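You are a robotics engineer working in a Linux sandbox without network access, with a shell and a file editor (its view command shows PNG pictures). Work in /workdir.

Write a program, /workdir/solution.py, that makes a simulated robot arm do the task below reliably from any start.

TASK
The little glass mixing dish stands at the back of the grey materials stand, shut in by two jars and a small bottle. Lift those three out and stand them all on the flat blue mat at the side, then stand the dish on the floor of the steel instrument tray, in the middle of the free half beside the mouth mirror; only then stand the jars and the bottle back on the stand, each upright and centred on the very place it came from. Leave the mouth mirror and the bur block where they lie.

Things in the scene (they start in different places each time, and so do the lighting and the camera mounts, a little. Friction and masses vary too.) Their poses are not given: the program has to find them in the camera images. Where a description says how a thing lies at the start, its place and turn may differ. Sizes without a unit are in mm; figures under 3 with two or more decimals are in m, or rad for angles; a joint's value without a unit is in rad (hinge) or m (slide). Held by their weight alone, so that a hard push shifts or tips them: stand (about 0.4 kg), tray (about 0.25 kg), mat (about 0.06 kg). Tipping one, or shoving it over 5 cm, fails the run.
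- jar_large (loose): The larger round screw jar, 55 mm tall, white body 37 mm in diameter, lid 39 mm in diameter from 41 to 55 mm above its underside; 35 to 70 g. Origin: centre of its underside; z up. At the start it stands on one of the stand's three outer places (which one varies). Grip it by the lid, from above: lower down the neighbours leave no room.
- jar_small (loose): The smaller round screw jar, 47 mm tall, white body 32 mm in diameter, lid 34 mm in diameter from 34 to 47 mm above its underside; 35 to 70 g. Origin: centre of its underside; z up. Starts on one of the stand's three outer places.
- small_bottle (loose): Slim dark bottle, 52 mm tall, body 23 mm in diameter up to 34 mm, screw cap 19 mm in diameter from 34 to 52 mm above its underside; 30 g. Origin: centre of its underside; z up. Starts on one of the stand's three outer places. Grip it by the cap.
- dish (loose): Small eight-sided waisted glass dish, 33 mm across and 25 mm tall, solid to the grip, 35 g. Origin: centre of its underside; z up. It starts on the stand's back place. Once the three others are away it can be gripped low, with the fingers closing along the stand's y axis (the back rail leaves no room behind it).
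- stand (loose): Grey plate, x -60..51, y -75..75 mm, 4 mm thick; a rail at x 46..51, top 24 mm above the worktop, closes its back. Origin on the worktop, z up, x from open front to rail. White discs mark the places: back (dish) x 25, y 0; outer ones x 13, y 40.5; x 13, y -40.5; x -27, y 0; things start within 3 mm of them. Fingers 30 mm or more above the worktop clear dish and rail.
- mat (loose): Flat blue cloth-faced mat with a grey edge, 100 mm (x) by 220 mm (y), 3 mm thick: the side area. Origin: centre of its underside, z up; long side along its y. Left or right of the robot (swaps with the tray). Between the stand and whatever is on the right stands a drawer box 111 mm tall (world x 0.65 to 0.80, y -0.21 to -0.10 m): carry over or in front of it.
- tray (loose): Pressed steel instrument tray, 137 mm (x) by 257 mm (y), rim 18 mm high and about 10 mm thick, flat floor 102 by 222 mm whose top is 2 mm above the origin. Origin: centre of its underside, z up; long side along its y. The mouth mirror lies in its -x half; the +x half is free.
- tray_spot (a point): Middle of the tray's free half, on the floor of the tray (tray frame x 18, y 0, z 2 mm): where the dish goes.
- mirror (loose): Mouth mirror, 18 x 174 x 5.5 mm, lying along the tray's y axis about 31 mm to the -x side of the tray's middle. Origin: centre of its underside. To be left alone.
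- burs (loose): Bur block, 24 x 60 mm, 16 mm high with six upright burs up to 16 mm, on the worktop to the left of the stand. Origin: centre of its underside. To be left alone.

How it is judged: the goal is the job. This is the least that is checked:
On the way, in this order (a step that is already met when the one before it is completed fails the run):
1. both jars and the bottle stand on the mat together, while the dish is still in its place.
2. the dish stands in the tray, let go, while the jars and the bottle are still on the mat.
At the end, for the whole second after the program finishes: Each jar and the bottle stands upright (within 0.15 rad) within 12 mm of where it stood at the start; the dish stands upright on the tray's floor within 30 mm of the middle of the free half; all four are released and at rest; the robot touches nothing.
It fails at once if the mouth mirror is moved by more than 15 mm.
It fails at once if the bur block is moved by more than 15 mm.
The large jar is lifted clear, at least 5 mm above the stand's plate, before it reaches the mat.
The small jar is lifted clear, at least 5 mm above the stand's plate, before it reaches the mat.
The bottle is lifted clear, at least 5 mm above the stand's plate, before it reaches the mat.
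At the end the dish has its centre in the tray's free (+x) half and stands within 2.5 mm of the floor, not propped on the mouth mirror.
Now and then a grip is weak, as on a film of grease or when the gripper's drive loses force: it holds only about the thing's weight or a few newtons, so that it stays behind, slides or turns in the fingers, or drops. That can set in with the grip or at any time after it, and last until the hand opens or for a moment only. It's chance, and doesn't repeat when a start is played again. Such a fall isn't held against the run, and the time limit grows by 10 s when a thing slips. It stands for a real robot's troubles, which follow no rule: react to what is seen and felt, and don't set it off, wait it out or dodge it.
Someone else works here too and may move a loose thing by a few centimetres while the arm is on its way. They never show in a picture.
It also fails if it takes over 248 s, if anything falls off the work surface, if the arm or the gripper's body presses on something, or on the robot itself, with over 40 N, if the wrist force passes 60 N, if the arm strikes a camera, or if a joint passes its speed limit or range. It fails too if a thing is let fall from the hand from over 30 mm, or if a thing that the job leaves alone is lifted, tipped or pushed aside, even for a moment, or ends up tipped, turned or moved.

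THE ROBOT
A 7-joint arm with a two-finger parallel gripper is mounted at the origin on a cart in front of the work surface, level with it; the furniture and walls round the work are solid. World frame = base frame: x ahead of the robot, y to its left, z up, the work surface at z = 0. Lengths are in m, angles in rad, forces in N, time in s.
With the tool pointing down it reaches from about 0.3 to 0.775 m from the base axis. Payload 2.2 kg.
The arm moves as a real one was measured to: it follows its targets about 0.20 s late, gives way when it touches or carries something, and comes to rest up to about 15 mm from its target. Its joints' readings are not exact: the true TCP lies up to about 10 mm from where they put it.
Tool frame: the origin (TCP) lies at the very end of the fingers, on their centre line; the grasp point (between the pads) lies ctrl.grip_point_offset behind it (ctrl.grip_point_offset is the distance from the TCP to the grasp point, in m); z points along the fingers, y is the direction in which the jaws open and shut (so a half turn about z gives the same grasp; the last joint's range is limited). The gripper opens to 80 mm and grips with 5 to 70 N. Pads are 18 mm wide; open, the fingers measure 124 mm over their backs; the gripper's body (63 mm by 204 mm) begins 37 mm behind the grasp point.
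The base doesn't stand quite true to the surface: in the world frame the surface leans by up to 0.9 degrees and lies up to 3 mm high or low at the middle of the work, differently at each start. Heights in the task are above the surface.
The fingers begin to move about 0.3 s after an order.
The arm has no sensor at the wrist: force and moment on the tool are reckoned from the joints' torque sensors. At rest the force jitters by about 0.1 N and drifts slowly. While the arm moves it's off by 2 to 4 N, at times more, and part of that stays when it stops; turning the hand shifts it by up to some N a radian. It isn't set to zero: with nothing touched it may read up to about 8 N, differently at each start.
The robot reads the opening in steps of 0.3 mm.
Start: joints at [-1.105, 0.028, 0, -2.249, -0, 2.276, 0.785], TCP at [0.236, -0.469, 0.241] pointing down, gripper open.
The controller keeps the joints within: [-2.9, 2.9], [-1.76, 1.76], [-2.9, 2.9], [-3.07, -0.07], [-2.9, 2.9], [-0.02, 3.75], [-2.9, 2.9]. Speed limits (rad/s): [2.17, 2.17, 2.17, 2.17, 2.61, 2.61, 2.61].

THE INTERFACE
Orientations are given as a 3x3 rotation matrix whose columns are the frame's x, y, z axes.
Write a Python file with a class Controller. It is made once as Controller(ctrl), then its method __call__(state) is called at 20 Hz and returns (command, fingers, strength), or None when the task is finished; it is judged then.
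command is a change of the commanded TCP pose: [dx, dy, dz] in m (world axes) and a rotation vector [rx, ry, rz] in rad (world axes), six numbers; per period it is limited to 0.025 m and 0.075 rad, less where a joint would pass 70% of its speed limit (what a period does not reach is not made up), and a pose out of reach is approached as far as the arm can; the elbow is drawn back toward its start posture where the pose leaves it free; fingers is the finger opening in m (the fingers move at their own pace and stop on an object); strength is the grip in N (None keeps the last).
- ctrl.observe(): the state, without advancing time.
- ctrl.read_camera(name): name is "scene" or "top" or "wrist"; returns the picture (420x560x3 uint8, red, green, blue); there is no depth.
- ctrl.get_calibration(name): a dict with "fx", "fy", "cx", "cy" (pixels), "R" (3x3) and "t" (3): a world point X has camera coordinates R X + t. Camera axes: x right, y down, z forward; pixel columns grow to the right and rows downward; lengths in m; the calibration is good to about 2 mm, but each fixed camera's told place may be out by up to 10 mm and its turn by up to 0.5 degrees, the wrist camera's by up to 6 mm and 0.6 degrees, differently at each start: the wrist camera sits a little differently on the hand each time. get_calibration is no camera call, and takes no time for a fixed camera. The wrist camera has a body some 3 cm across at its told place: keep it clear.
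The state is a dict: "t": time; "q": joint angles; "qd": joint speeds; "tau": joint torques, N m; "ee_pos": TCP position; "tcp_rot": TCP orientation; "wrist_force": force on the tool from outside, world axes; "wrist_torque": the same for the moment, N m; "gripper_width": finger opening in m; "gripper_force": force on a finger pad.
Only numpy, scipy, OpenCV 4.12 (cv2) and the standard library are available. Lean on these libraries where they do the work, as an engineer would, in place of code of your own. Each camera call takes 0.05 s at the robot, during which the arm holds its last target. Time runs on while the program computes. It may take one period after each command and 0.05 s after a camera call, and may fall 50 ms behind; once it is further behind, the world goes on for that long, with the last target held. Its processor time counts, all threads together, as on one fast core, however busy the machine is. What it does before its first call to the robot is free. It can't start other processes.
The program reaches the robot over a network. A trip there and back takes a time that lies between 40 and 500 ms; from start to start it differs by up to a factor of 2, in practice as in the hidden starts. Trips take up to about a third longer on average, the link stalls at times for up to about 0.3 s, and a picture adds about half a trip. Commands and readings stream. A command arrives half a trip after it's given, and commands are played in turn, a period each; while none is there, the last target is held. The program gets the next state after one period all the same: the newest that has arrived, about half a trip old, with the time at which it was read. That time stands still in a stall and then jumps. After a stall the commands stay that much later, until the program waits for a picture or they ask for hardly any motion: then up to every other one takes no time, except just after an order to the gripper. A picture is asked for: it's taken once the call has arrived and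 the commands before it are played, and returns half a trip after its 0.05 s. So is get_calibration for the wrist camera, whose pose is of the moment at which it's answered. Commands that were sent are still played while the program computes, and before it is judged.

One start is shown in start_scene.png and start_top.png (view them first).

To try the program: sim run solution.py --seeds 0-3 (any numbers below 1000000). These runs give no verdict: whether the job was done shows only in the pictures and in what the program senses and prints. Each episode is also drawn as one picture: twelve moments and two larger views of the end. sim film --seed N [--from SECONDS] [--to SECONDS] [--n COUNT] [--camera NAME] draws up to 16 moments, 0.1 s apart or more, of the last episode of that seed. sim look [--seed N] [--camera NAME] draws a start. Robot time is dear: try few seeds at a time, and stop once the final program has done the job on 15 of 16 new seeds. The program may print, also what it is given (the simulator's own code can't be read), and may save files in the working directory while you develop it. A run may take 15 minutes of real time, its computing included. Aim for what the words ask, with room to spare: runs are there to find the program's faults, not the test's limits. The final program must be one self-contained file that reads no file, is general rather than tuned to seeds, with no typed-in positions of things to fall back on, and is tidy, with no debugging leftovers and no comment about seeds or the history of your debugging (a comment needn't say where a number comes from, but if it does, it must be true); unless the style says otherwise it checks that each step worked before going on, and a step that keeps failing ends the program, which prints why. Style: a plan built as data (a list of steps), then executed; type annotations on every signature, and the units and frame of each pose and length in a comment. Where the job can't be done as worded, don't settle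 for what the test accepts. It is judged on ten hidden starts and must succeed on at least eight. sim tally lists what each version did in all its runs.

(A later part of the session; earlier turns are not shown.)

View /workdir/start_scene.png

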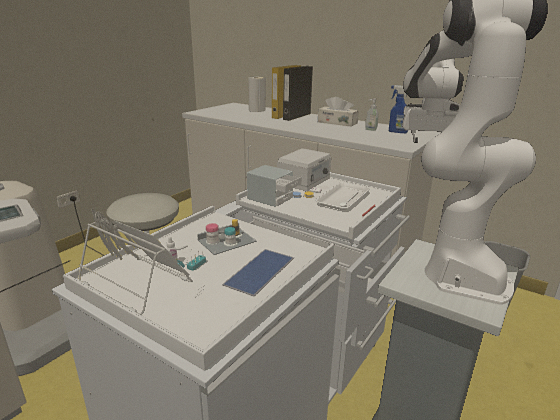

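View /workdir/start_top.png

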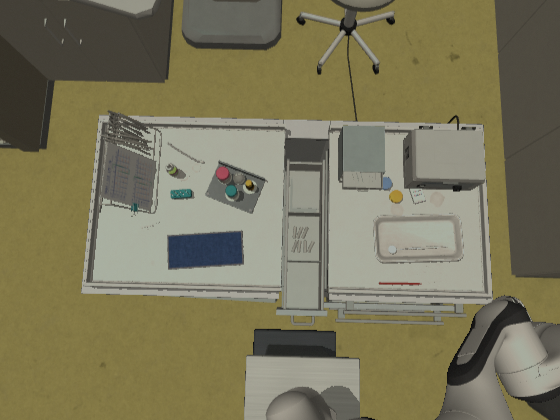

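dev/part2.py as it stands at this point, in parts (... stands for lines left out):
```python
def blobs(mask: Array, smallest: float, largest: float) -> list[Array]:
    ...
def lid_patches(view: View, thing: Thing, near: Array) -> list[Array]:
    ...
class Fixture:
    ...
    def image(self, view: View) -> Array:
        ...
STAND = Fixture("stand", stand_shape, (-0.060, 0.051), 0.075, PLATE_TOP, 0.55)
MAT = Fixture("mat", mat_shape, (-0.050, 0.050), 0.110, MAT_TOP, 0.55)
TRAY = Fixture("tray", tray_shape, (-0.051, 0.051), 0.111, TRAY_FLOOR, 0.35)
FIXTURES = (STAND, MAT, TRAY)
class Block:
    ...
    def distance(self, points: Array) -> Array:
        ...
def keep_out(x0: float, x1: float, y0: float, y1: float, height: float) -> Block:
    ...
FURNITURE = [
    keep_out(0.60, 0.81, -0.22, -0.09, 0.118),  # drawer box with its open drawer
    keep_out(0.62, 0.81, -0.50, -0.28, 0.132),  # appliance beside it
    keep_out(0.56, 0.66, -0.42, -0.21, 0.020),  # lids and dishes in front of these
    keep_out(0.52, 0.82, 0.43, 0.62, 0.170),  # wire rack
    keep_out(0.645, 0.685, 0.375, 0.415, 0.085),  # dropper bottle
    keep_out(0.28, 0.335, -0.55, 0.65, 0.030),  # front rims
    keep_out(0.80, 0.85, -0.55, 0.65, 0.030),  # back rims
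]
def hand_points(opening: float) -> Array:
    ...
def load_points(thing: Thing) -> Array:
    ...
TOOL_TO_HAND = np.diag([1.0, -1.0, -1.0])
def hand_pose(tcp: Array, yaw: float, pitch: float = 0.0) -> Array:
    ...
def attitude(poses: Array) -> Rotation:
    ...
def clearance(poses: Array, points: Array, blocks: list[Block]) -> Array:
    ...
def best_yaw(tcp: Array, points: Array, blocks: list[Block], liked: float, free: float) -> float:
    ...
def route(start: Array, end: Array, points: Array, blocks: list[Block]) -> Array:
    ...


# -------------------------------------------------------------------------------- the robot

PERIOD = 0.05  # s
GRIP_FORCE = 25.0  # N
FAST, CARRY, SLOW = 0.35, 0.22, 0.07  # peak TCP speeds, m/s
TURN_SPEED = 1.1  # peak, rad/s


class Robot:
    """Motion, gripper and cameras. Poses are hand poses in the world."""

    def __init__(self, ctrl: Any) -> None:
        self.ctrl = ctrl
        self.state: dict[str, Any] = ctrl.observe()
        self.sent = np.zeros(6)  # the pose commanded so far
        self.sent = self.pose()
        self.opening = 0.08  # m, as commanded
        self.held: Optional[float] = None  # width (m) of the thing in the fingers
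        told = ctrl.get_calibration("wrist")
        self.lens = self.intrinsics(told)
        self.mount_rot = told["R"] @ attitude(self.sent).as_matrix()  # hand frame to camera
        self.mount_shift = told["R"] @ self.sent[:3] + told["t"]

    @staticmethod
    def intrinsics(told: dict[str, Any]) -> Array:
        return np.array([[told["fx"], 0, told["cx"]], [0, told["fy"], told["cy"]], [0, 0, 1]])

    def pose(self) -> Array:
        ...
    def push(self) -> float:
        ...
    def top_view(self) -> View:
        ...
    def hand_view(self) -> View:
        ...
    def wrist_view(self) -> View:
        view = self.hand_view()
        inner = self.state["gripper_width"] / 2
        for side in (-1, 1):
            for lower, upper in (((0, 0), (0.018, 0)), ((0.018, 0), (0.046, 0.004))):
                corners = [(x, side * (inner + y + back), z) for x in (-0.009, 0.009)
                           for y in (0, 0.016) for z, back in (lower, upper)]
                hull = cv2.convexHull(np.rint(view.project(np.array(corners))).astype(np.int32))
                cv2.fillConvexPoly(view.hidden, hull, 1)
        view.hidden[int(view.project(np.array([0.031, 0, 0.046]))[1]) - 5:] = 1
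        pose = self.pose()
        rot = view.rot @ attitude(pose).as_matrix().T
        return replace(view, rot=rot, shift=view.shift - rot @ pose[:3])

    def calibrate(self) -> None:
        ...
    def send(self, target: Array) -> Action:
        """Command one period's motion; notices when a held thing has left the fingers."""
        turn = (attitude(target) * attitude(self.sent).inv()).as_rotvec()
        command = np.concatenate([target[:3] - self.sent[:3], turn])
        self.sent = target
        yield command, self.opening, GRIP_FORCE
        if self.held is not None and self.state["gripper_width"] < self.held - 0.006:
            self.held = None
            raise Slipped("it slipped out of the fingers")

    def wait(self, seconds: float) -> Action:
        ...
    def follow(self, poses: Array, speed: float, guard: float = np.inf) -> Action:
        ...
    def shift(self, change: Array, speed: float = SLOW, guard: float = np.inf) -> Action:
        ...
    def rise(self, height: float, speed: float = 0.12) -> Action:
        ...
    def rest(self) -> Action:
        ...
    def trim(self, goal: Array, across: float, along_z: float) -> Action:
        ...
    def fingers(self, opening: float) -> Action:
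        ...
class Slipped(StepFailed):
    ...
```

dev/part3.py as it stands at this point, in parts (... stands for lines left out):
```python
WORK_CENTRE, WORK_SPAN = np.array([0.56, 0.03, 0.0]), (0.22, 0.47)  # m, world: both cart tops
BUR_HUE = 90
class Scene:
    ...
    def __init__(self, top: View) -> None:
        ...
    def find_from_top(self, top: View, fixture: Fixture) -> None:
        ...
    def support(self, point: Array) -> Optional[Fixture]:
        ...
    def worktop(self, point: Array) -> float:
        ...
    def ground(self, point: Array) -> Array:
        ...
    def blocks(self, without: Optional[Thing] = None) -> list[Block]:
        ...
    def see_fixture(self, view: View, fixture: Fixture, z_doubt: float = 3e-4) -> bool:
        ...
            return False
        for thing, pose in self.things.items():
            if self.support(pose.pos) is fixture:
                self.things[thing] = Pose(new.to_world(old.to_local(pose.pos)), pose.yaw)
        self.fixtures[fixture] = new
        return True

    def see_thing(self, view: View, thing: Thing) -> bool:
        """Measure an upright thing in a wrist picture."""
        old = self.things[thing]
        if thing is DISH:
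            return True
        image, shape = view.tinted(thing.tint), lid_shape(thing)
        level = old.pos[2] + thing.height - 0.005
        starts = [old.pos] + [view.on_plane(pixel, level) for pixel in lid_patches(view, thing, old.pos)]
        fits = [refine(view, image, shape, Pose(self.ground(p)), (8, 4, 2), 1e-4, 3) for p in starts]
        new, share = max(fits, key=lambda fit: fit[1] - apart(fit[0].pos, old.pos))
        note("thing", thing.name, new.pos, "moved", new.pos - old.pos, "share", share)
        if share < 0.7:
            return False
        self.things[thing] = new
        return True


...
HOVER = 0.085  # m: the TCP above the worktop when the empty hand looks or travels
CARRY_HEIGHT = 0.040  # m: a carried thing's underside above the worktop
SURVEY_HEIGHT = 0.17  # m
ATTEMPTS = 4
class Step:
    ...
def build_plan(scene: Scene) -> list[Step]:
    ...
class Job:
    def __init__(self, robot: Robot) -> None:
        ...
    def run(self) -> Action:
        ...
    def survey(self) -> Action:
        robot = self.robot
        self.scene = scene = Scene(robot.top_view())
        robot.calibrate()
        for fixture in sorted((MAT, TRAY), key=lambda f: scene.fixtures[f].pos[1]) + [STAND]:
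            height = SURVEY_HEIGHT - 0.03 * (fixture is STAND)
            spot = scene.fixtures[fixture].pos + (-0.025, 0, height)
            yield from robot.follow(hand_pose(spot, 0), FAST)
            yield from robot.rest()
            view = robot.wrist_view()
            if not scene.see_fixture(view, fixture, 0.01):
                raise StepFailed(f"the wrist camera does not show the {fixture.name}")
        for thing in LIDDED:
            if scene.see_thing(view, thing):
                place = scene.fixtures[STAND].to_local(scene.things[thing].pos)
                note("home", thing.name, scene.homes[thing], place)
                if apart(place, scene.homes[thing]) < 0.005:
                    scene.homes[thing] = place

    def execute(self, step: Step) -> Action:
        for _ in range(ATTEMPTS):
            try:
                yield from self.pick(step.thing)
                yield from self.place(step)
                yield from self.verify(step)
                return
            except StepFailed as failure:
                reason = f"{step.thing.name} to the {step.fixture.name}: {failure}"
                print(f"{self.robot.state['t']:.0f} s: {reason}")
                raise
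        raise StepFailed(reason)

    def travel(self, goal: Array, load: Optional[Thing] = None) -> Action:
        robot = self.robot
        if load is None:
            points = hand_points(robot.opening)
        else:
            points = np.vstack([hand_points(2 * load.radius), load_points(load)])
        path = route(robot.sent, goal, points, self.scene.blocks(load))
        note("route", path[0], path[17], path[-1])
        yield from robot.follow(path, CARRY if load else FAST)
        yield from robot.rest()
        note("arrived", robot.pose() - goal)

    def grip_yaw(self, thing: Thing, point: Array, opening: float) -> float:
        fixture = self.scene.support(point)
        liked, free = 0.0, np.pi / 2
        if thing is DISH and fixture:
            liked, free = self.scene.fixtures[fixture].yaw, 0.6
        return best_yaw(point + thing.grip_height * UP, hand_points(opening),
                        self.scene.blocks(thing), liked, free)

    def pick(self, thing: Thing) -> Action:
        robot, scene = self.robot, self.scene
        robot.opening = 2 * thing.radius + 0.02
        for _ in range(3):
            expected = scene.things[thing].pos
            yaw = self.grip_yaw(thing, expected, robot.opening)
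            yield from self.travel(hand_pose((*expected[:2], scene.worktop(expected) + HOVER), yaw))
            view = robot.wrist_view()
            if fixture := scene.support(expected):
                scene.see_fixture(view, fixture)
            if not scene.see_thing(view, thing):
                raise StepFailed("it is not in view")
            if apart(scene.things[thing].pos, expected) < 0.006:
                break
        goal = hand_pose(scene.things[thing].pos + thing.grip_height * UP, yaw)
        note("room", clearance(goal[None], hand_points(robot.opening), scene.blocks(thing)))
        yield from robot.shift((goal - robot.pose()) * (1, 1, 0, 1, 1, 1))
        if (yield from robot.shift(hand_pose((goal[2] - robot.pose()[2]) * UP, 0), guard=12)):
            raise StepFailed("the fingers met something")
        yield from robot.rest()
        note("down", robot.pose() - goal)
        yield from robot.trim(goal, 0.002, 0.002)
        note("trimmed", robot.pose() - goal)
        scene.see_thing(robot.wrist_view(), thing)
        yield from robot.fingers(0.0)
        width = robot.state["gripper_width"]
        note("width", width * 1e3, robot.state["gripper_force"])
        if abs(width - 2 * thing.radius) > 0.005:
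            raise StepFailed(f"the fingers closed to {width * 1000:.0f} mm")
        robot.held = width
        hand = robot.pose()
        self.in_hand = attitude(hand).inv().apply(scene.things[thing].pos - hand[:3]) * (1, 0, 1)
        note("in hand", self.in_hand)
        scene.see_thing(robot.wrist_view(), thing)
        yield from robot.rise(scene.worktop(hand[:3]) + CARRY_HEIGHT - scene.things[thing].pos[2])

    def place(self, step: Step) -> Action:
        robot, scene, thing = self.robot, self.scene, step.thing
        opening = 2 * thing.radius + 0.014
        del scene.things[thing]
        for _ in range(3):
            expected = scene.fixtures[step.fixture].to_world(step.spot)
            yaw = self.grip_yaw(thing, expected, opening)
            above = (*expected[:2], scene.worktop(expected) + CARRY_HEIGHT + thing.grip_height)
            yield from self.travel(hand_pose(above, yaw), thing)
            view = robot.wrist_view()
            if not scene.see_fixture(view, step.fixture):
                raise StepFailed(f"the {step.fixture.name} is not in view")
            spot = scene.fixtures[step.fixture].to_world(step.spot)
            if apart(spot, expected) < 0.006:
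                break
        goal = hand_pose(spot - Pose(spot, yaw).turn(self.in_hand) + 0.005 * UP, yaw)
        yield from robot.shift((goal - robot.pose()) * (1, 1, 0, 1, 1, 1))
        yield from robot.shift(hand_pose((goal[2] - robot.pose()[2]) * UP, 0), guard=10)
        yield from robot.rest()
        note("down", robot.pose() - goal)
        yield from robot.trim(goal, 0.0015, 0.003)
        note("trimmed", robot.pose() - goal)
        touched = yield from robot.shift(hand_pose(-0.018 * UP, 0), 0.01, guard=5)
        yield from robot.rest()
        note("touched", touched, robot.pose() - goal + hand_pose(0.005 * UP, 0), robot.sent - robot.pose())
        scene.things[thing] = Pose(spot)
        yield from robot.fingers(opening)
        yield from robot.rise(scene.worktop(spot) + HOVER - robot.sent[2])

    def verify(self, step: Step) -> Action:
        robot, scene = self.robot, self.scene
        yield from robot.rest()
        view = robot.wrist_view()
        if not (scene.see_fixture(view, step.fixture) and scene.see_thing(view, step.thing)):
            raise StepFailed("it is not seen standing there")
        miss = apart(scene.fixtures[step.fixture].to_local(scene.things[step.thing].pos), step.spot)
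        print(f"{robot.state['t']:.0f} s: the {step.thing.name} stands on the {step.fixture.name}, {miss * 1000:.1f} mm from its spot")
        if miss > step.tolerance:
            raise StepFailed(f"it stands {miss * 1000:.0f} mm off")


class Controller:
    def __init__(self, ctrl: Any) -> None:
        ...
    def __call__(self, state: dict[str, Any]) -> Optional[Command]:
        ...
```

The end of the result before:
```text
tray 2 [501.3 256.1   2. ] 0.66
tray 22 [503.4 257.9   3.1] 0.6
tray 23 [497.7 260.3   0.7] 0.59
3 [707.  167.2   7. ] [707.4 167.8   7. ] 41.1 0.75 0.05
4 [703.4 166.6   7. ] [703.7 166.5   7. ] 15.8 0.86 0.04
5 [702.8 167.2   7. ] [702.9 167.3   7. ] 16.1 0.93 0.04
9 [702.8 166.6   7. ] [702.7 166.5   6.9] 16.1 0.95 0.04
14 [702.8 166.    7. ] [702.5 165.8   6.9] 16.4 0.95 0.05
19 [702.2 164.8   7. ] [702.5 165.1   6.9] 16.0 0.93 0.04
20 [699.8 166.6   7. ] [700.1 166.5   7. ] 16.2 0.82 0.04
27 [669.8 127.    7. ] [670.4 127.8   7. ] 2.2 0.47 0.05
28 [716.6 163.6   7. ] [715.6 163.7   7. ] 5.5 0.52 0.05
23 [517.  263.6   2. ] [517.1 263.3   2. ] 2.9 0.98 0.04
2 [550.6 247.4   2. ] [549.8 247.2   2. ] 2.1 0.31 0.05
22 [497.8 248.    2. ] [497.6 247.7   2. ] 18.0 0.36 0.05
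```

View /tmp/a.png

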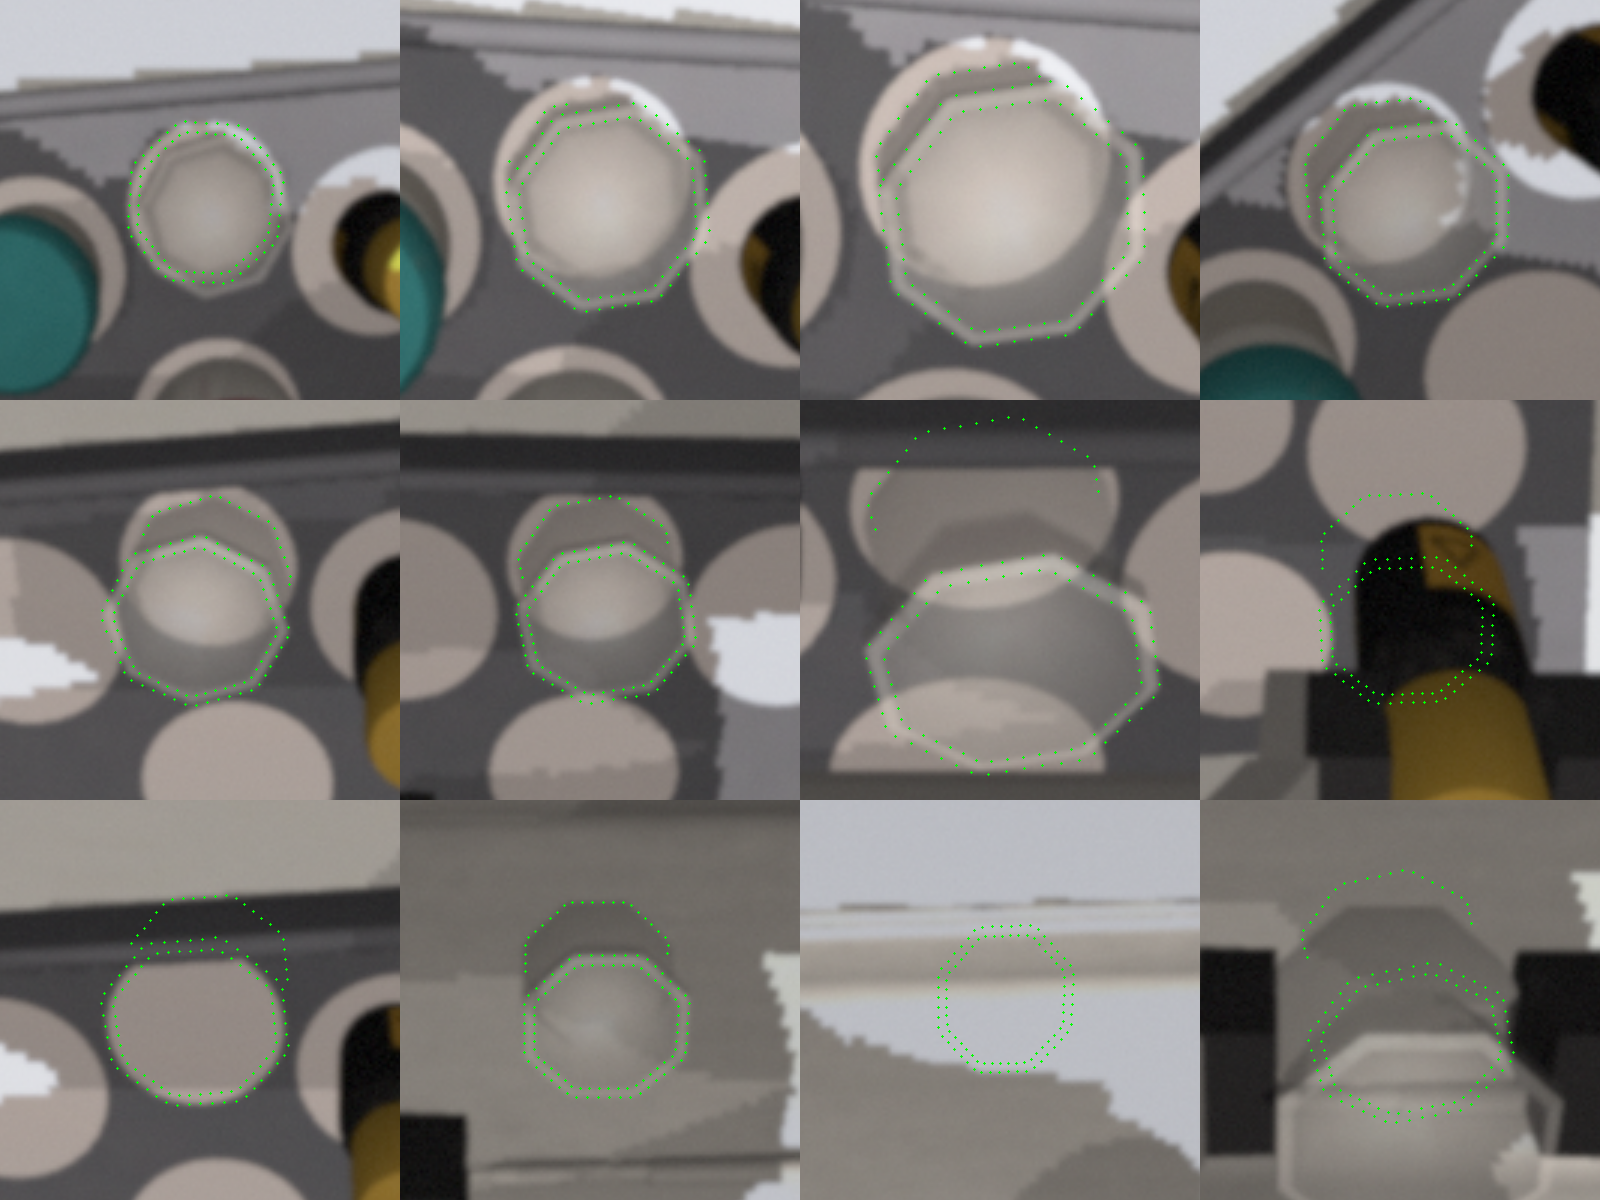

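```bash
cd /workdir; python3 - <<'E'
s=open('dev/part2.py').read()
s=s.replace('''TURN_SPEED = 1.1  # peak, rad/s
''','''TURN_SPEED = 1.1  # peak, rad/s
# The arm's links as modified Denavit-Hartenberg rows: a (m), d (m), twist (quarter turns).
LINKS = ((0, 0.333, 0), (0, 0, -1), (0, 0.316, 1), (0.0825, 0, 1), (-0.0825, 0.384, -1), (0, 0, 1),
         (0.088, 0, 1))
JOINT_DRAG = np.array([0.006, 0.018, 0.006, 0.021, 0.008, 0.017, 0.010])  # rad that friction holds back


def jacobian(joints: Array, tcp: Array) -> Array:
    """TCP motion (m, rad; world) per joint motion (rad)."""
    rot, origin, columns = np.eye(3), np.zeros(3), []
    for (a, d, twist), angle in zip(LINKS, joints):
        origin = origin + a * rot[:, 0]
        rot = rot @ Rotation.from_euler("XZ", [twist * np.pi / 2, angle]).as_matrix()
        origin = origin + d * rot[:, 2]
        columns.append([*np.cross(rot[:, 2], tcp - origin), *rot[:, 2]])
    return np.array(columns).T
''')
s=s.replace('''        self.opening = 0.08  # m, as commanded
''','''        self.drag = np.zeros(7)  # -1..1: the way each joint last moved
        self.lead = np.zeros(6)  # added to the commands against friction: m, rad; world
        self.opening = 0.08  # m, as commanded
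''')
a=s.index('    def send(');b=s.index('        if self.held is not None and')
s=s[:a]+'''    def send(self, target: Array, lead: bool = True) -> Action:
        """Command one period's motion; notices when a held thing has left the fingers."""
        turn = (attitude(target) * attitude(self.sent).inv()).as_rotvec()
        command = np.concatenate([target[:3] - self.sent[:3], turn])
        self.sent = target
        if lead and command.any():
            motion = jacobian(self.state["q"], self.state["ee_pos"])
            self.drag = np.clip(self.drag + np.clip(np.linalg.pinv(motion) @ command / 0.002, -0.4, 0.4), -1, 1)
            change = motion @ (JOINT_DRAG * self.drag) - self.lead
            room = (0.024 - np.linalg.norm(command[:3]), 0.072 - np.linalg.norm(command[3:]))
            change *= min(1, room[0] / (np.linalg.norm(change[:3]) + 1e-9), room[1] / (np.linalg.norm(change[3:]) + 1e-9))
            self.lead, command = self.lead + change, command + change
        yield command, self.opening, GRIP_FORCE
'''+s[b:]
s=s.replace("view.hidden[int(view.project(np.array([0.031, 0, 0.046]))[1]) - 5:] = 1","view.hidden[int(view.project(np.array([0.018, 0, 0.046]))[1]):] = 1")
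a=s.index('    def rest(');b=s.index('    # Gripper')
s=s[:a]+'''    def still(self) -> bool:
        return bool(np.abs(self.state["qd"]).max() < 0.04)

    def rest(self) -> Action:
        """Wait until the commands have been played and the arm stands still."""
        yield from self.wait(0.3)
        self.ctrl.get_calibration("wrist")  # answered only after the commands before it
        for _ in range(30):
            yield from self.send(self.sent)
            if self.still():
                break

    def look(self) -> Action:
        """Return a wrist picture taken with the arm at rest."""
        yield from self.wait(0.4)
        view = self.wrist_view()
        if not self.still():
            yield from self.rest()
            view = self.wrist_view()
        return view

    def approach(self, goal: Array, speed: float = SLOW, guard: float = np.inf) -> Action:
        """From rest, go by the measured error: first across, then straight down or up."""
        error = goal - self.pose()
        across = error * (1, 1, 0, 1, 1, 1) + hand_pose(max(error[2] / 4, -0.008) * UP, 0)
        return (yield from self.follow(self.sent + np.array([across, error]), speed, guard))

'''+s[b:]
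open('dev/part2.py','w').write(s)

s=open('dev/part3.py').read()
s=s.replace('''        if thing is DISH:
            return True
        image, shape = view.tinted(thing.tint), lid_shape(thing)
        level = old.pos[2] + thing.height - 0.005
        starts = [old.pos] + [view.on_plane(pixel, level) for pixel in lid_patches(view, thing, old.pos)]
        fits = [refine(view, image, shape, Pose(self.ground(p)), (8, 4, 2), 1e-4, 3) for p in starts]
''','''        if thing is DISH:
            image, turns = view.shade(), np.radians(np.arange(0, 45, 5))
            starts = [search(view, image, dish_shape, old.pos, (reach, reach), turns, 0.0006)
                      for reach in (0.008, span)]
            fits = [refine(view, image, dish_shape, Pose(self.ground(p.pos), p.yaw), (2, 2, 1.5), 1e-4, 0.7)
                    for p in starts]
        else:
            image, level = view.tinted(thing.tint), old.pos[2] + thing.height - 0.005
            spots = [view.on_plane(pixel, level) for pixel in lid_patches(view, thing, old.pos)]
            fits = [refine(view, image, lid_shape(thing), Pose(self.ground(p)), (8, 4, 2), 1e-4, 3)
                    for p in [old.pos] + spots]
''').replace("def see_thing(self, view: View, thing: Thing)","def see_thing(self, view: View, thing: Thing, span: float = 0.06)").replace("if share < 0.7:","if share < 0.66:")
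a=s.index('    def execute(');b=s.index('    def travel(')
s=s[:a]+'''    def execute(self, step: Step) -> Action:
        for _ in range(ATTEMPTS):
            try:
                yield from self.pick(step.thing)
                yield from self.place(step)
                yield from self.verify(step)
                return
            except StepFailed as failure:
                reason = f"{step.thing.name} to the {step.fixture.name}: {failure}"
                print(f"{self.robot.state['t']:.0f} s: {reason}")
                if self.robot.held is not None:
                    break
                yield from self.find_again(step.thing, isinstance(failure, Slipped))
        raise StepFailed(reason)

    def find_again(self, thing: Thing, dropped: bool) -> Action:
        robot, scene = self.robot, self.scene
        if dropped:
            scene.things[thing] = Pose(scene.ground(robot.pose()[:3]))
        robot.opening = 0.07
        yield from robot.wait(0.5)
        spot = scene.things[thing].pos
        yield from robot.rise(max(0.0, 0.12 - robot.sent[2]))
        yield from robot.follow(hand_pose(spot + (-0.025, 0, 0.14), 0), FAST)
        view = yield from robot.look()
        if not scene.see_thing(view, thing, 0.1):
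            raise StepFailed(f"the {thing.name} is not seen standing")

'''+s[b:]
s=s.replace('''        yield from robot.rest()
        note("arrived", robot.pose() - goal)
''','''        view = yield from robot.look()
        note("arrived", robot.pose() - goal)
        return view
''').replace('''            yield from robot.rest()
            view = robot.wrist_view()
''','''            view = yield from robot.look()
''').replace("apart(place, scene.homes[thing]) < 0.005","apart(place, scene.homes[thing]) < 0.009")
a=s.index('    def pick(');b=s.index('        if not (scene.see_fixture(view, step.fixture) and')
s=s[:a]+'''    def pick(self, thing: Thing) -> Action:
        robot, scene = self.robot, self.scene
        robot.opening = 2 * thing.radius + 0.02
        for _ in range(3):
            expected = scene.things[thing].pos
            yaw = self.grip_yaw(thing, expected, robot.opening)
            view = yield from self.travel(hand_pose((*expected[:2], scene.worktop(expected) + HOVER), yaw))
            if fixture := scene.support(expected):
                scene.see_fixture(view, fixture)
            if not scene.see_thing(view, thing):
                raise StepFailed("it is not in view")
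            if apart(scene.things[thing].pos, expected) < 0.006:
                break
        for _ in range(4):
            goal = hand_pose(scene.things[thing].pos + thing.grip_height * UP, yaw)
            error = goal - robot.pose()
            note("grip error", -error)
            if np.hypot(*error[:2]) < 0.003 and abs(error[2]) < 0.0025:
                break
            if (yield from robot.approach(goal, guard=8)):
                raise StepFailed("the fingers met something")
            scene.see_thing((yield from robot.look()), thing, 0.02)
        yield from robot.fingers(0.0)
        width = robot.state["gripper_width"]
        note("width", width * 1e3, robot.state["gripper_force"])
        if abs(width - 2 * thing.radius) > 0.005:
            raise StepFailed(f"the fingers closed to {width * 1000:.0f} mm")
        robot.held = width
        hand = robot.pose()
        self.in_hand = attitude(hand).inv().apply(scene.things[thing].pos - hand[:3]) * (1, 0, 1)
        note("in hand", self.in_hand)
        yield from robot.rise(scene.worktop(hand[:3]) + CARRY_HEIGHT - scene.things[thing].pos[2])

    def place(self, step: Step) -> Action:
        robot, scene, thing = self.robot, self.scene, step.thing
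        opening = 2 * thing.radius + 0.016
        del scene.things[thing]
        for _ in range(3):
            expected = scene.fixtures[step.fixture].to_world(step.spot)
            yaw = self.grip_yaw(thing, expected, opening)
            above = (*expected[:2], scene.worktop(expected) + CARRY_HEIGHT + thing.grip_height)
            view = yield from self.travel(hand_pose(above, yaw), thing)
            if not scene.see_fixture(view, step.fixture):
                raise StepFailed(f"the {step.fixture.name} is not in view")
            spot = scene.fixtures[step.fixture].to_world(step.spot)
            if apart(spot, expected) < 0.006:
                break
        goal = hand_pose(spot - Pose(spot, yaw).turn(self.in_hand), yaw)
        yield from robot.approach(goal + hand_pose(0.007 * UP, 0), guard=8)
        if step.fixture is STAND:
            scene.see_fixture((yield from robot.look()), STAND)
            spot = scene.fixtures[step.fixture].to_world(step.spot)
            goal = hand_pose(spot - Pose(spot, yaw).turn(self.in_hand), yaw)
            note("low", robot.pose() - goal)
            yield from robot.shift((goal - robot.pose()) * (1, 1, 0, 1, 1, 1))
        for depth in (0.014, 0.008, 0.008):
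            yield from robot.shift(hand_pose(-depth * UP, 0), 0.025)
            yield from robot.rest()
            pressed = robot.pose()[2] - robot.sent[2]
            note("touch", robot.pose() - goal, pressed * 1e3)
            if pressed > 0.005:
                break
        scene.things[thing] = Pose(spot)
        robot.held, robot.opening = None, opening
        for _ in range(4):
            yield from robot.send(robot.sent + hand_pose((pressed - 0.002) / 4 * UP, 0), lead=False)
        yield from robot.fingers(opening)
        yield from robot.rise(scene.worktop(spot) + HOVER - robot.sent[2])

    def verify(self, step: Step) -> Action:
        robot, scene = self.robot, self.scene
        view = yield from robot.look()
'''+s[b:]
open('dev/part3.py','w').write(s)
E
cat dev/part1.py dev/part2.py dev/part3.py dev/shim.py > dev/run.py; time sim run dev/run.py --seeds 4; cat $(ls -t data/*.txt | head -1)
```

```text
seed 4: ran (178.33 s, 2.61 s of it while the program computed)
  peaks (forces smoothed over 0.04 s; joint_speed as a share of its limit): {'wrist_N': 11.45, 'joint_speed': 0.53}
  printed:
    26 s: the small jar stands on the mat, 12.6 mm from its spot
    47 s: the bottle stands on the mat, 10.0 mm from its spot
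    68 s: the large jar stands on the mat, 8.4 mm from its spot
    92 s: the dish stands on the tray, 8.4 mm from its spot
    113 s: the large jar stands on the stand, 1.6 mm from its spot
    134 s: the bottle stands on the stand, 15.1 mm from its spot
    134 s: bottle to the stand: it stands 15 mm off
    155 s: the bottle stands on the stand, 0.7 mm from its spot
    176 s: the small jar stands on the stand, 1.6 mm from its spot
    Done.
    saved data/r2143574_906
seed 4 drawn, picture: /workdir/pics/film_5_4.png
1 run
0.57 PIC 0 top_view
4.49 PIC 1 wrist_view
4.49 fixture tray [ 496.9 -228.8    6.1] -4.87 moved [ 15.3 -11.2   6.1] share [0.25, 0.75]
7.36 PIC 2 wrist_view
8.67 PIC 3 wrist_view
8.67 fixture mat [444.1 252.1   7.1] 0.16 moved [15.5 -0.3  7.1] share [0.37, 1.0]
10.76 PIC 4 wrist_view
10.76 fixture stand [652.1 170.1   5.5] -16.31 moved [20.2 -2.4  5.5] share [0.46, 0.89]
10.76 thing large jar [677.6 207.4   9.5] moved [-2.9  0.3 -0. ] share 1.00
10.76 home large jar [16.9 43.4  4. ] [14.  42.9  4. ]
10.76 thing small jar [624.3 189.9   9.5] moved [-3.5  0.  -0. ] share 1.00
10.76 home small jar [-28.9  12.1   4. ] [-32.2  11.2   4. ]
10.76 thing bottle [625.4 129.3   9.5] moved [-5.1 -0.6 -0. ] share 1.00
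10.76 home bottle [ -9.4 -44.7   4. ] [-14.2 -46.7   4. ]
10.76 route [607.  172.5 140.    0.    0.    0. ] [ 615.6  181.2  115.3 -196.3    0.     0. ] [ 624.3  189.9   90.5 -392.7    0.     0. ]
12.72 PIC 5 wrist_view
12.72 arrived [  3.7  -1.5  -1.3   8.6 -21.2   0.6]
12.72 fixture stand [651.4 170.9   5.4] -16.30 moved [-0.7  0.8 -0.1] share [0.83, 0.83]
12.72 thing small jar [623.8 190.4   9.4] moved [ 0.2 -0.3 -0. ] share 1.00
12.72 grip error [  4.3  -2.   48.8   8.6 -21.2   0.6]
14.93 PIC 6 wrist_view
14.93 thing small jar [623.  190.9   9.4] moved [-0.8  0.5 -0. ] share 0.98
14.93 grip error [-0.  -1.3  0.5 -2.3  1.3 -2.1]
15.97 width 33.50 25.00
15.97 in hand [ -0.4   0.  -31.5]
16.75 route [ 620.   191.9   77.8 -401.3   21.2   -0.6] [ 532.   256.    77.9 -200.6   10.6   -0.3] [443.9 320.1  78.    0.    0.    0. ]
19.34 PIC 7 wrist_view
19.34 arrived [-2.6  7.5 -2.6  6.6 -1.5  7.3]
19.34 fixture mat [444.2 252.    6.7] 0.35 moved [ 0.1 -0.  -0.4] share [0.87, 0.76]
22.18 touch [  6.9  -7.2  -1.1  -5.4 -18.7  -5.4] 3.29
23.61 touch [  8.3  -6.4  -1.3  -4.1 -26.1  -4.5] 11.07
26.48 PIC 8 wrist_view
26.48 fixture mat [443.4 252.6   6.4] 0.26 moved [-0.8  0.5 -0.3] share [1.0, 1.0]
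26.48 thing small jar [453.4 313.5   9.4] moved [10.4 -7.1 -0. ] share 0.98
26.48 PRINT 26 s: the small jar stands on the mat, 12.6 mm from its spot
26.48 route [446.8 312.6  91.7  -6.6   1.5  -7.3] [535.7 221.3  91.   -3.3   0.8  -3.6] [624.7 130.1  90.4   0.    0.    0. ]
28.79 PIC 9 wrist_view
28.79 arrived [  1.2  -9.   -4.8 -10.7 -10.7 -17.5]
28.79 fixture stand [650.3 171.2   5. ] -16.29 moved [-1.1  0.3 -0.5] share [0.88, 0.88]
28.79 thing bottle [623.8 130.    9. ] moved [ 0.2 -0.4  0. ] share 1.00
28.79 grip error [  2.1  -8.9  39.7 -10.7 -10.7 -17.5]
30.94 PIC 10 wrist_view
30.94 thing bottle [623.3 129.8   8.9] moved [-0.5 -0.1 -0. ] share 1.00
30.94 grip error [ 2.1  8.8  4.1 11.1 -7.4  8.3]
32.40 PIC 11 wrist_view
32.40 thing bottle [623.  129.9   9. ] moved [-0.3  0.   0. ] share 0.90
32.40 grip error [ -3.9  -8.6  -7.7 -12.1  17.7  -0.4]
33.84 PIC 12 wrist_view
33.84 thing bottle [623.8 130.9   8.9] moved [ 0.8  1.  -0. ] share 0.98
33.84 grip error [  7.6  11.   10.9  13.2 -27.6  14. ]
35.53 PIC 13 wrist_view
35.53 thing bottle [623.9 130.    9. ] moved [ 0.1 -0.9  0. ] share 0.88
36.53 width 19.89 23.39
36.53 in hand [  8.    0.  -29.5]
37.27 route [616.8 127.8  79.6  -1.5  28.   -4.2] [530.1 190.2  81.5 261.1  14.   -2.1] [443.4 252.6  83.4 523.6   0.    0. ]
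39.92 PIC 14 wrist_view
39.92 arrived [-1.4  7.7 -2.2 12.5 -7.2 16.3]
39.92 fixture mat [443.5 251.6   6.5] 0.22 moved [ 0.1 -1.   0.1] share [0.95, 0.95]
42.99 touch [  6.1  -6.4  -1.8  -7.2 -12.4  -5.9] 2.99
44.42 touch [  6.9  -5.9  -2.   -4.9 -17.1  -9.6] 10.73
47.17 PIC 15 wrist_view
47.17 fixture mat [442.7 252.3   6.5] 0.21 moved [-0.8  0.7  0. ] share [1.0, 1.0]
47.17 thing bottle [451.2 247.    9.5] moved [ 8.5 -5.3 -0. ] share 1.00
47.17 PRINT 47 s: the bottle stands on the mat, 10.0 mm from its spot
47.17 route [437.9 239.9  91.5 511.1   7.2 -16.3] [556.9 224.2  90.7 255.5   3.6  -8.1] [675.8 208.4  90.    0.    0.    0. ]
49.62 PIC 16 wrist_view
49.62 arrived [ 1.1 -8.8 -4.9 -4.9 -9.9  2.4]
49.62 fixture stand [650.1 171.4   4.8] -16.36 moved [-0.2  0.3 -0.2] share [0.92, 0.92]
49.62 thing large jar [675.9 208.1   8.8] moved [ 0.2 -0.5 -0. ] share 0.95
49.62 grip error [ 1.1 -8.5 38.3 -4.9 -9.9  2.4]
51.82 PIC 17 wrist_view
51.82 thing large jar [680.9 207.8   8.8] moved [ 5.  -0.3 -0. ] share 1.00
51.82 grip error [-4.1 15.4 21.2 13.6 -9.5 31.6]
53.73 PIC 18 wrist_view
53.73 thing large jar [684.8 208.7   8.8] moved [3.9 0.8 0. ] share 1.00
53.73 grip error [-3.6 -9.4 -9.6 -4.4  5.1 -9.3]
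55.29 PIC 19 wrist_view
55.29 thing large jar [684.6 214.9   8.8] moved [-0.1  6.3  0. ] share 0.98
55.29 grip error [-6.7  1.6 -8.6  2.1 10.4  9. ]
56.86 PIC 20 wrist_view
56.86 thing large jar [684.9 214.7   8.8] moved [ 0.2 -0.2 -0. ] share 0.93
57.91 width 38.39 25.00
57.91 in hand [ -4.9   0.  -42.2]
58.65 route [689.1 209.3  84.7  -6.3   3.9 -33.7] [566.  196.8  84.6 193.2   2.  -16.8] [443.  184.3  84.5 392.7   0.    0. ]
61.27 PIC 21 wrist_view
61.27 arrived [ 1.3  1.4 -2.4  8.3 -6.  17.3]
61.27 fixture mat [442.5 251.5   6.4] 0.22 moved [-0.2 -0.8 -0.2] share [0.85, 0.85]
63.98 touch [  3.9  -0.3  -1.8  -0.1 -13.8   9. ] 2.77
65.44 touch [  5.4   0.2  -2.    1.1 -21.6   6.4] 10.58
68.05 PIC 22 wrist_view
68.05 fixture mat [442.3 251.3   6.3] 0.18 moved [-0.2 -0.2 -0.1] share [0.86, 0.86]
68.05 thing large jar [450.8 184.5   9.3] moved [ 8.3  1.3 -0. ] share 0.93
68.05 PRINT 68 s: the large jar stands on the mat, 8.4 mm from its spot
68.05 route [445.9 183.9  91.3 384.4   6.  -17.3] [560.  174.2  90.6  49.4   3.   -8.6] [ 674.   164.4   89.8 -285.6    0.     0. ]
70.42 PIC 23 wrist_view
70.42 arrived [  0.3  -8.8  -5.2  -4.9 -11.9  17.4]
70.42 fixture stand [649.6 170.9   4.8] -16.33 moved [-0.5 -0.5 -0. ] share [1.0, 1.0]
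70.42 thing dish [673.4 177.7   8.7] moved [-0.2 13.8 -0.1] share 0.88
70.42 route [ 674.   164.4   89.8 -285.6    0.     0. ] [ 673.7  171.    89.8 -285.3    0.     0. ] [ 673.4  177.7   89.8 -285.     0.     0. ]
71.78 PIC 24 wrist_view
71.78 arrived [-3.5  2.1 -5.5  6.5 -1.1 36.8]
71.78 fixture stand [649.9 170.4   4.9] -16.40 moved [ 0.3 -0.6  0.1] share [0.96, 0.96]
71.78 thing dish [673.7 177.    8.8] moved [ 0.  -0.1 -0. ] share 0.95
71.78 grip error [-3.8  2.8 68.4  6.5 -1.1 36.8]
74.46 PIC 25 wrist_view
74.46 thing dish [672.3 177.4   8.8] moved [-1.4  0.4  0. ] share 0.83
74.46 grip error [ 5.4 -0.8  4.3  3.7 -3.4 11.2]
75.92 PIC 26 wrist_view
75.92 thing dish [672.2 177.5   8.8] moved [-0.1  0.2 -0. ] share 0.86
75.92 grip error [ 0.2 -3.2 -3.6 -4.2  2.1 -7.9]
77.17 PIC 27 wrist_view
77.17 thing dish [672.4 177.6   8.8] moved [ 0.2  0.  -0. ] share 0.95
77.17 grip error [ 0.7  6.8  3.7  4.7 -1.4  6.5]
78.53 PIC 28 wrist_view
78.53 thing dish [672.3 177.8   8.8] moved [-0.1  0.2  0.1] share 0.83
79.61 width 30.36 25.00
79.61 in hand [-6.3  0.  -8.7]
80.38 route [ 670.9  172.2   53.  -295.6    3.8  -46.6] [ 502.9  -29.1   53.  -365.3    1.9  -23.3] [ 514.8 -230.3   53.1 -435.     0.     0. ]
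84.03 PIC 29 wrist_view
84.03 arrived [-2.5 -5.2 -4.5 -8.1 -6.3 12.6]
84.03 fixture tray [ 495.7 -226.7    6. ] -5.12 moved [-1.2  2.1 -0.1] share [0.57, 0.57]
86.93 touch [  6.5   5.5   0.1  10.2 -10.9  24.8] 2.59
88.51 touch [  7.1   5.2   0.    8.5 -14.4  27.9] 10.46
91.52 PIC 30 wrist_view
91.52 fixture tray [ 495.5 -227.7    5.7] -5.25 moved [-0.2 -1.1 -0.3] share [0.58, 0.56]
91.52 thing dish [ 519.5 -223.5    7.7] moved [ 6.   5.9 -0.1] share 0.99
91.52 PRINT 92 s: the dish stands on the tray, 8.4 mm from its spot
91.52 route [ 521.9 -225.7   91.  -426.9    6.3  -12.6] [ 486.4  -20.6   91.1 -540.7    3.1   -6.3] [ 450.8  184.5   91.2 -654.5    0.     0. ]
94.38 PIC 31 wrist_view
94.38 arrived [-5.5  3.9 -2.2 13.4 -1.6 25.3]
94.38 fixture mat [442.9 250.7   6.3] 0.22 moved [ 0.6 -0.6  0. ] share [0.85, 0.85]
94.38 thing large jar [451.4 182.9   9.3] moved [-0.1 -1.1 -0. ] share 0.86
94.38 grip error [-6.1  5.5 41.8 13.4 -1.6 25.3]
96.53 PIC 32 wrist_view
96.53 thing large jar [450.6 183.4   9.3] moved [-0.8  0.5 -0. ] share 0.93
96.53 grip error [ 10.6  -3.3   2.5 -10.2  -3.9  10.4]
97.98 PIC 33 wrist_view
97.98 thing large jar [450.7 183.3   9.3] moved [ 0.1 -0.1 -0. ] share 0.92
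97.98 grip error [ -7.9  -1.6  -6.5   4.7   8.  -17.3]
99.42 PIC 34 wrist_view
99.42 thing large jar [450.8 183.3   9.3] moved [ 0.1 -0.   0. ] share 0.91
99.42 grip error [  6.1  -0.9   1.6  -3.2 -12.3  11.3]
100.56 PIC 35 wrist_view
100.56 thing large jar [450.7 183.5   9.3] moved [-0.1  0.2 -0. ] share 1.00
101.66 width 38.39 24.99
101.66 in hand [  2.2   0.  -35.1]
102.37 route [ 448.1  184.8   88.8 -659.2    9.7  -29.8] [ 561.8  196.2   85.9 -329.6    4.9  -14.9] [675.4 207.6  82.9   0.    0.    0. ]
105.06 PIC 36 wrist_view
105.06 arrived [ -2.3  -0.5  -6.1  -2.2 -10.8  21.8]
105.06 fixture stand [650.7 170.7   5.7] -16.17 moved [0.9 0.3 0.8] share [0.83, 0.83]
106.87 PIC 37 wrist_view
106.87 fixture stand [650.4 170.7   6.1] -16.27 moved [-0.3  0.   0.4] share [0.79, 0.79]
106.87 low [ 3.8 -0.7 10.2  3.8 -9.7  0.5]
109.14 touch [ 0.3 -0.1  0.8  9.3 -4.1 -9.1] 2.16
110.62 touch [  1.9  -0.2   0.6  10.4  -9.5 -12.3] 9.93
113.26 PIC 38 wrist_view
113.26 fixture stand [650.1 170.3   5.7] -16.26 moved [-0.3 -0.4 -0.4] share [0.77, 0.77]
113.26 thing large jar [677.3 207.6   9.7] moved [ 1.6 -0.  -0. ] share 0.96
113.26 PRINT 113 s: the large jar stands on the stand, 1.6 mm from its spot
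113.26 route [672.5 209.1  91.1  -1.5  20.4 -22.3] [562.  227.3  91.2  -0.8  10.2 -11.2] [451.4 245.4  91.3   0.    0.    0. ]
115.43 PIC 39 wrist_view
115.43 arrived [ -0.4   7.   -1.1  31.1 -18.1  10.2]
115.43 fixture mat [443.1 252.    6.5] 0.23 moved [0.2 1.3 0.2] share [1.0, 1.0]
115.43 thing bottle [452.1 245.9   9.5] moved [ 0.4 -0.8  0. ] share 0.98
115.43 grip error [ -1.    6.6  43.7  31.1 -18.1  10.2]
117.63 PIC 40 wrist_view
117.63 thing bottle [451.9 245.8   9.5] moved [-0.2 -0.1  0. ] share 0.98
117.63 grip error [  6.8  -8.9   1.4 -20.5  -9.    6.3]
118.92 PIC 41 wrist_view
118.92 thing bottle [451.8 246.1   9.5] moved [-0.1  0.3 -0. ] share 0.98
118.92 grip error [-6.   6.2 -2.9 15.4  6.6  1.8]
120.33 PIC 42 wrist_view
120.33 thing bottle [451.8 245.8   9.5] moved [ 0.  -0.3  0. ] share 0.97
120.33 grip error [  5.6  -8.5  -1.2 -18.8  -3.   -4.2]
121.61 PIC 43 wrist_view
121.61 thing bottle [451.7 246.1   9.5] moved [-0.2  0.3 -0. ] share 1.00
122.62 width 18.50 23.69
122.62 in hand [ 10.   -0.  -34.3]
123.36 route [446.  250.2  87.2  -7.2  23.5 -14.1] [534.7 189.8  85.   -3.6  11.8  -7. ] [623.4 129.5  82.7   0.    0.    0. ]
125.87 PIC 44 wrist_view
125.87 arrived [  1.   -9.   -5.2 -12.3 -16.5   0.7]
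125.87 fixture stand [650.3 171.5   5.1] -16.15 moved [ 0.2  1.2 -0.6] share [0.79, 0.79]
127.82 PIC 45 wrist_view
127.82 fixture stand [650.8 171.5   5.2] -16.11 moved [0.5 0.  0.2] share [0.83, 0.83]
127.82 low [-0.3 14.8 10.9 22.6 -6.6 14.8]
130.25 touch [  3.3 -13.9   1.2 -16.7  -2.3  -0.6] 3.22
131.69 touch [  4.5 -13.5   1.  -16.5  -7.3   0.5] 10.97
134.33 PIC 46 wrist_view
134.33 fixture stand [650.5 170.9   4.8] -16.16 moved [-0.4 -0.6 -0.4] share [0.79, 0.79]
134.33 thing bottle [627.5 115.4   8.8] moved [  3.6 -14.6  -0. ] share 0.97
134.33 PRINT 134 s: the bottle stands on the stand, 15.1 mm from its spot
134.33 PRINT 134 s: bottle to the stand: it stands 15 mm off
136.76 PIC 47 wrist_view
136.76 thing bottle [627.1 115.    8.8] moved [-0.4 -0.4  0. ] share 1.00
136.76 route [602.5 115.4 148.8   0.    0.    0. ] [614.8 115.2 119.3   0.    0.    0. ] [627.1 115.   89.8   0.    0.    0. ]
138.06 PIC 48 wrist_view
138.06 arrived [  5.1  -2.1  -2.5 -11.6 -27.7  18.2]
138.06 fixture stand [652.3 171.1   5.4] -16.16 moved [1.9 0.2 0.6] share [0.73, 0.73]
138.06 thing bottle [628.9 115.6   9.4] moved [-0.1  0.4  0. ] share 0.95
138.06 grip error [  3.3  -2.7  41.  -11.6 -27.7  18.2]
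140.16 PIC 49 wrist_view
140.16 thing bottle [627.3 115.6   9.4] moved [-1.6 -0.   0. ] share 0.97
140.16 grip error [-0.9  3.2  1.9 -0.9  6.1 11.7]
141.34 PIC 50 wrist_view
141.34 thing bottle [627.2 115.6   9.4] moved [-0.1  0.   0. ] share 0.97
141.34 grip error [-2.8 -0.6 -5.3  3.1 13.1  2.3]
142.53 PIC 51 wrist_view
142.53 thing bottle [627.3 115.5   9.4] moved [ 0.1 -0.1  0. ] share 0.97
142.53 grip error [ 1.5  0.6  0.8  6.6 -5.2  2.1]
143.54 width 18.15 24.72
143.54 in hand [ -1.7  -0.  -37.9]
144.28 route [627.5 115.1  88.3   9.4   8.4 -32.3] [626.6 122.7  85.3   4.7   4.2 -16.1] [625.7 130.3  82.4   0.    0.    0. ]
145.52 PIC 52 wrist_view
145.52 arrived [-10.   -1.6 -17.2  11.1  14.8  10.6]
145.52 fixture stand [650.7 171.1   5. ] -16.14 moved [-1.6  0.  -0.4] share [0.83, 0.83]
147.10 PIC 53 wrist_view
147.10 fixture stand [650.5 171.1   4.8] -16.21 moved [-0.3 -0.  -0.1] share [0.77, 0.77]
147.10 low [ 12.9   0.9  22.7   0.9 -35.8  16. ]
149.49 touch [-0.6  0.6  9.  -2.8  1.9  4.7] -1.32
150.92 touch [-0.4  0.7  1.2 -2.9  1.5  4.7] -1.14
152.39 touch [-0.   0.8  0.3 -2.8 -0.3  5.1] 5.99
155.03 PIC 54 wrist_view
155.03 fixture stand [650.2 170.7   4.5] -16.19 moved [-0.3 -0.4 -0.3] share [0.89, 0.89]
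155.03 thing bottle [623.9 130.5   8.5] moved [0.3 0.6 0. ] share 0.98
155.03 PRINT 155 s: the bottle stands on the stand, 0.7 mm from its spot
155.03 route [623.  130.9  89.9 -12.   21.  -26.6] [538.1 221.9  90.6  -6.   10.5 -13.3] [453.2 312.9  91.4   0.    0.    0. ]
157.34 PIC 55 wrist_view
157.34 arrived [-2.   8.7 -1.7 15.3 -7.7 27.1]
157.34 fixture mat [443.7 252.2   6.3] 0.22 moved [ 0.6  0.2 -0.2] share [1.0, 1.0]
157.34 thing small jar [453.8 313.3   9.3] moved [-0.1  0.1 -0. ] share 0.98
157.34 grip error [-2.5  8.4 49.4 15.3 -7.7 27.1]
159.65 PIC 56 wrist_view
159.65 thing small jar [453.3 313.4   9.3] moved [-0.4  0.2 -0. ] share 0.96
159.65 grip error [  6.1  -7.6   1.8 -11.6  -7.3   6.8]
161.02 PIC 57 wrist_view
161.02 thing small jar [453.4 313.6   9.3] moved [ 0.1  0.2 -0. ] share 0.96
161.02 grip error [-5.   1.2 -3.3  6.9  5.4 -2.9]
162.21 PIC 58 wrist_view
162.21 thing small jar [453.3 313.5   9.3] moved [-0.1 -0.1 -0. ] share 0.96
162.21 grip error [  7.6  -4.1   1.2 -10.1 -11.   -2.3]
163.47 PIC 59 wrist_view
163.47 thing small jar [453.2 313.9   9.3] moved [-0.1  0.4 -0. ] share 1.00
164.48 width 32.81 24.99
164.48 in hand [ 11.4   0.  -25. ]
165.24 route [447.1 315.   79.3  -0.5  20.5 -28.7] [534.7 252.7  77.4 327.   10.3 -14.3] [622.3 190.4  75.5 654.5   0.    0. ]
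167.88 PIC 60 wrist_view
167.88 arrived [ -1.3  -0.5  -5.3  -1.7 -17.7  16. ]
167.88 fixture stand [651.4 171.8   4.8] -16.05 moved [1.3 1.1 0.3] share [0.75, 0.74]
169.86 PIC 61 wrist_view
169.86 fixture stand [651.  172.1   4.8] -16.05 moved [-0.4  0.3  0. ] share [0.74, 0.74]
169.86 low [ 4.1  0.4 11.  -0.3 -9.7  1.4]
171.87 touch [ 0.7  0.1  1.6  4.8 -1.5 -4.5] 3.26
173.32 touch [ 2.6  0.6  1.3  5.8 -6.4 -9.1] 10.97
176.08 PIC 62 wrist_view
176.08 fixture stand [651.  171.7   4.9] -16.11 moved [ 0.  -0.5  0.1] share [0.87, 0.87]
176.08 thing small jar [624.8 190.9   8.9] moved [ 1.6 -0.4 -0. ] share 1.00
176.08 PRINT 176 s: the small jar stands on the stand, 1.6 mm from its spot
176.75 PRINT Done.

real	2m20.919s
user	0m0.029s
sys	0m0.008s
```

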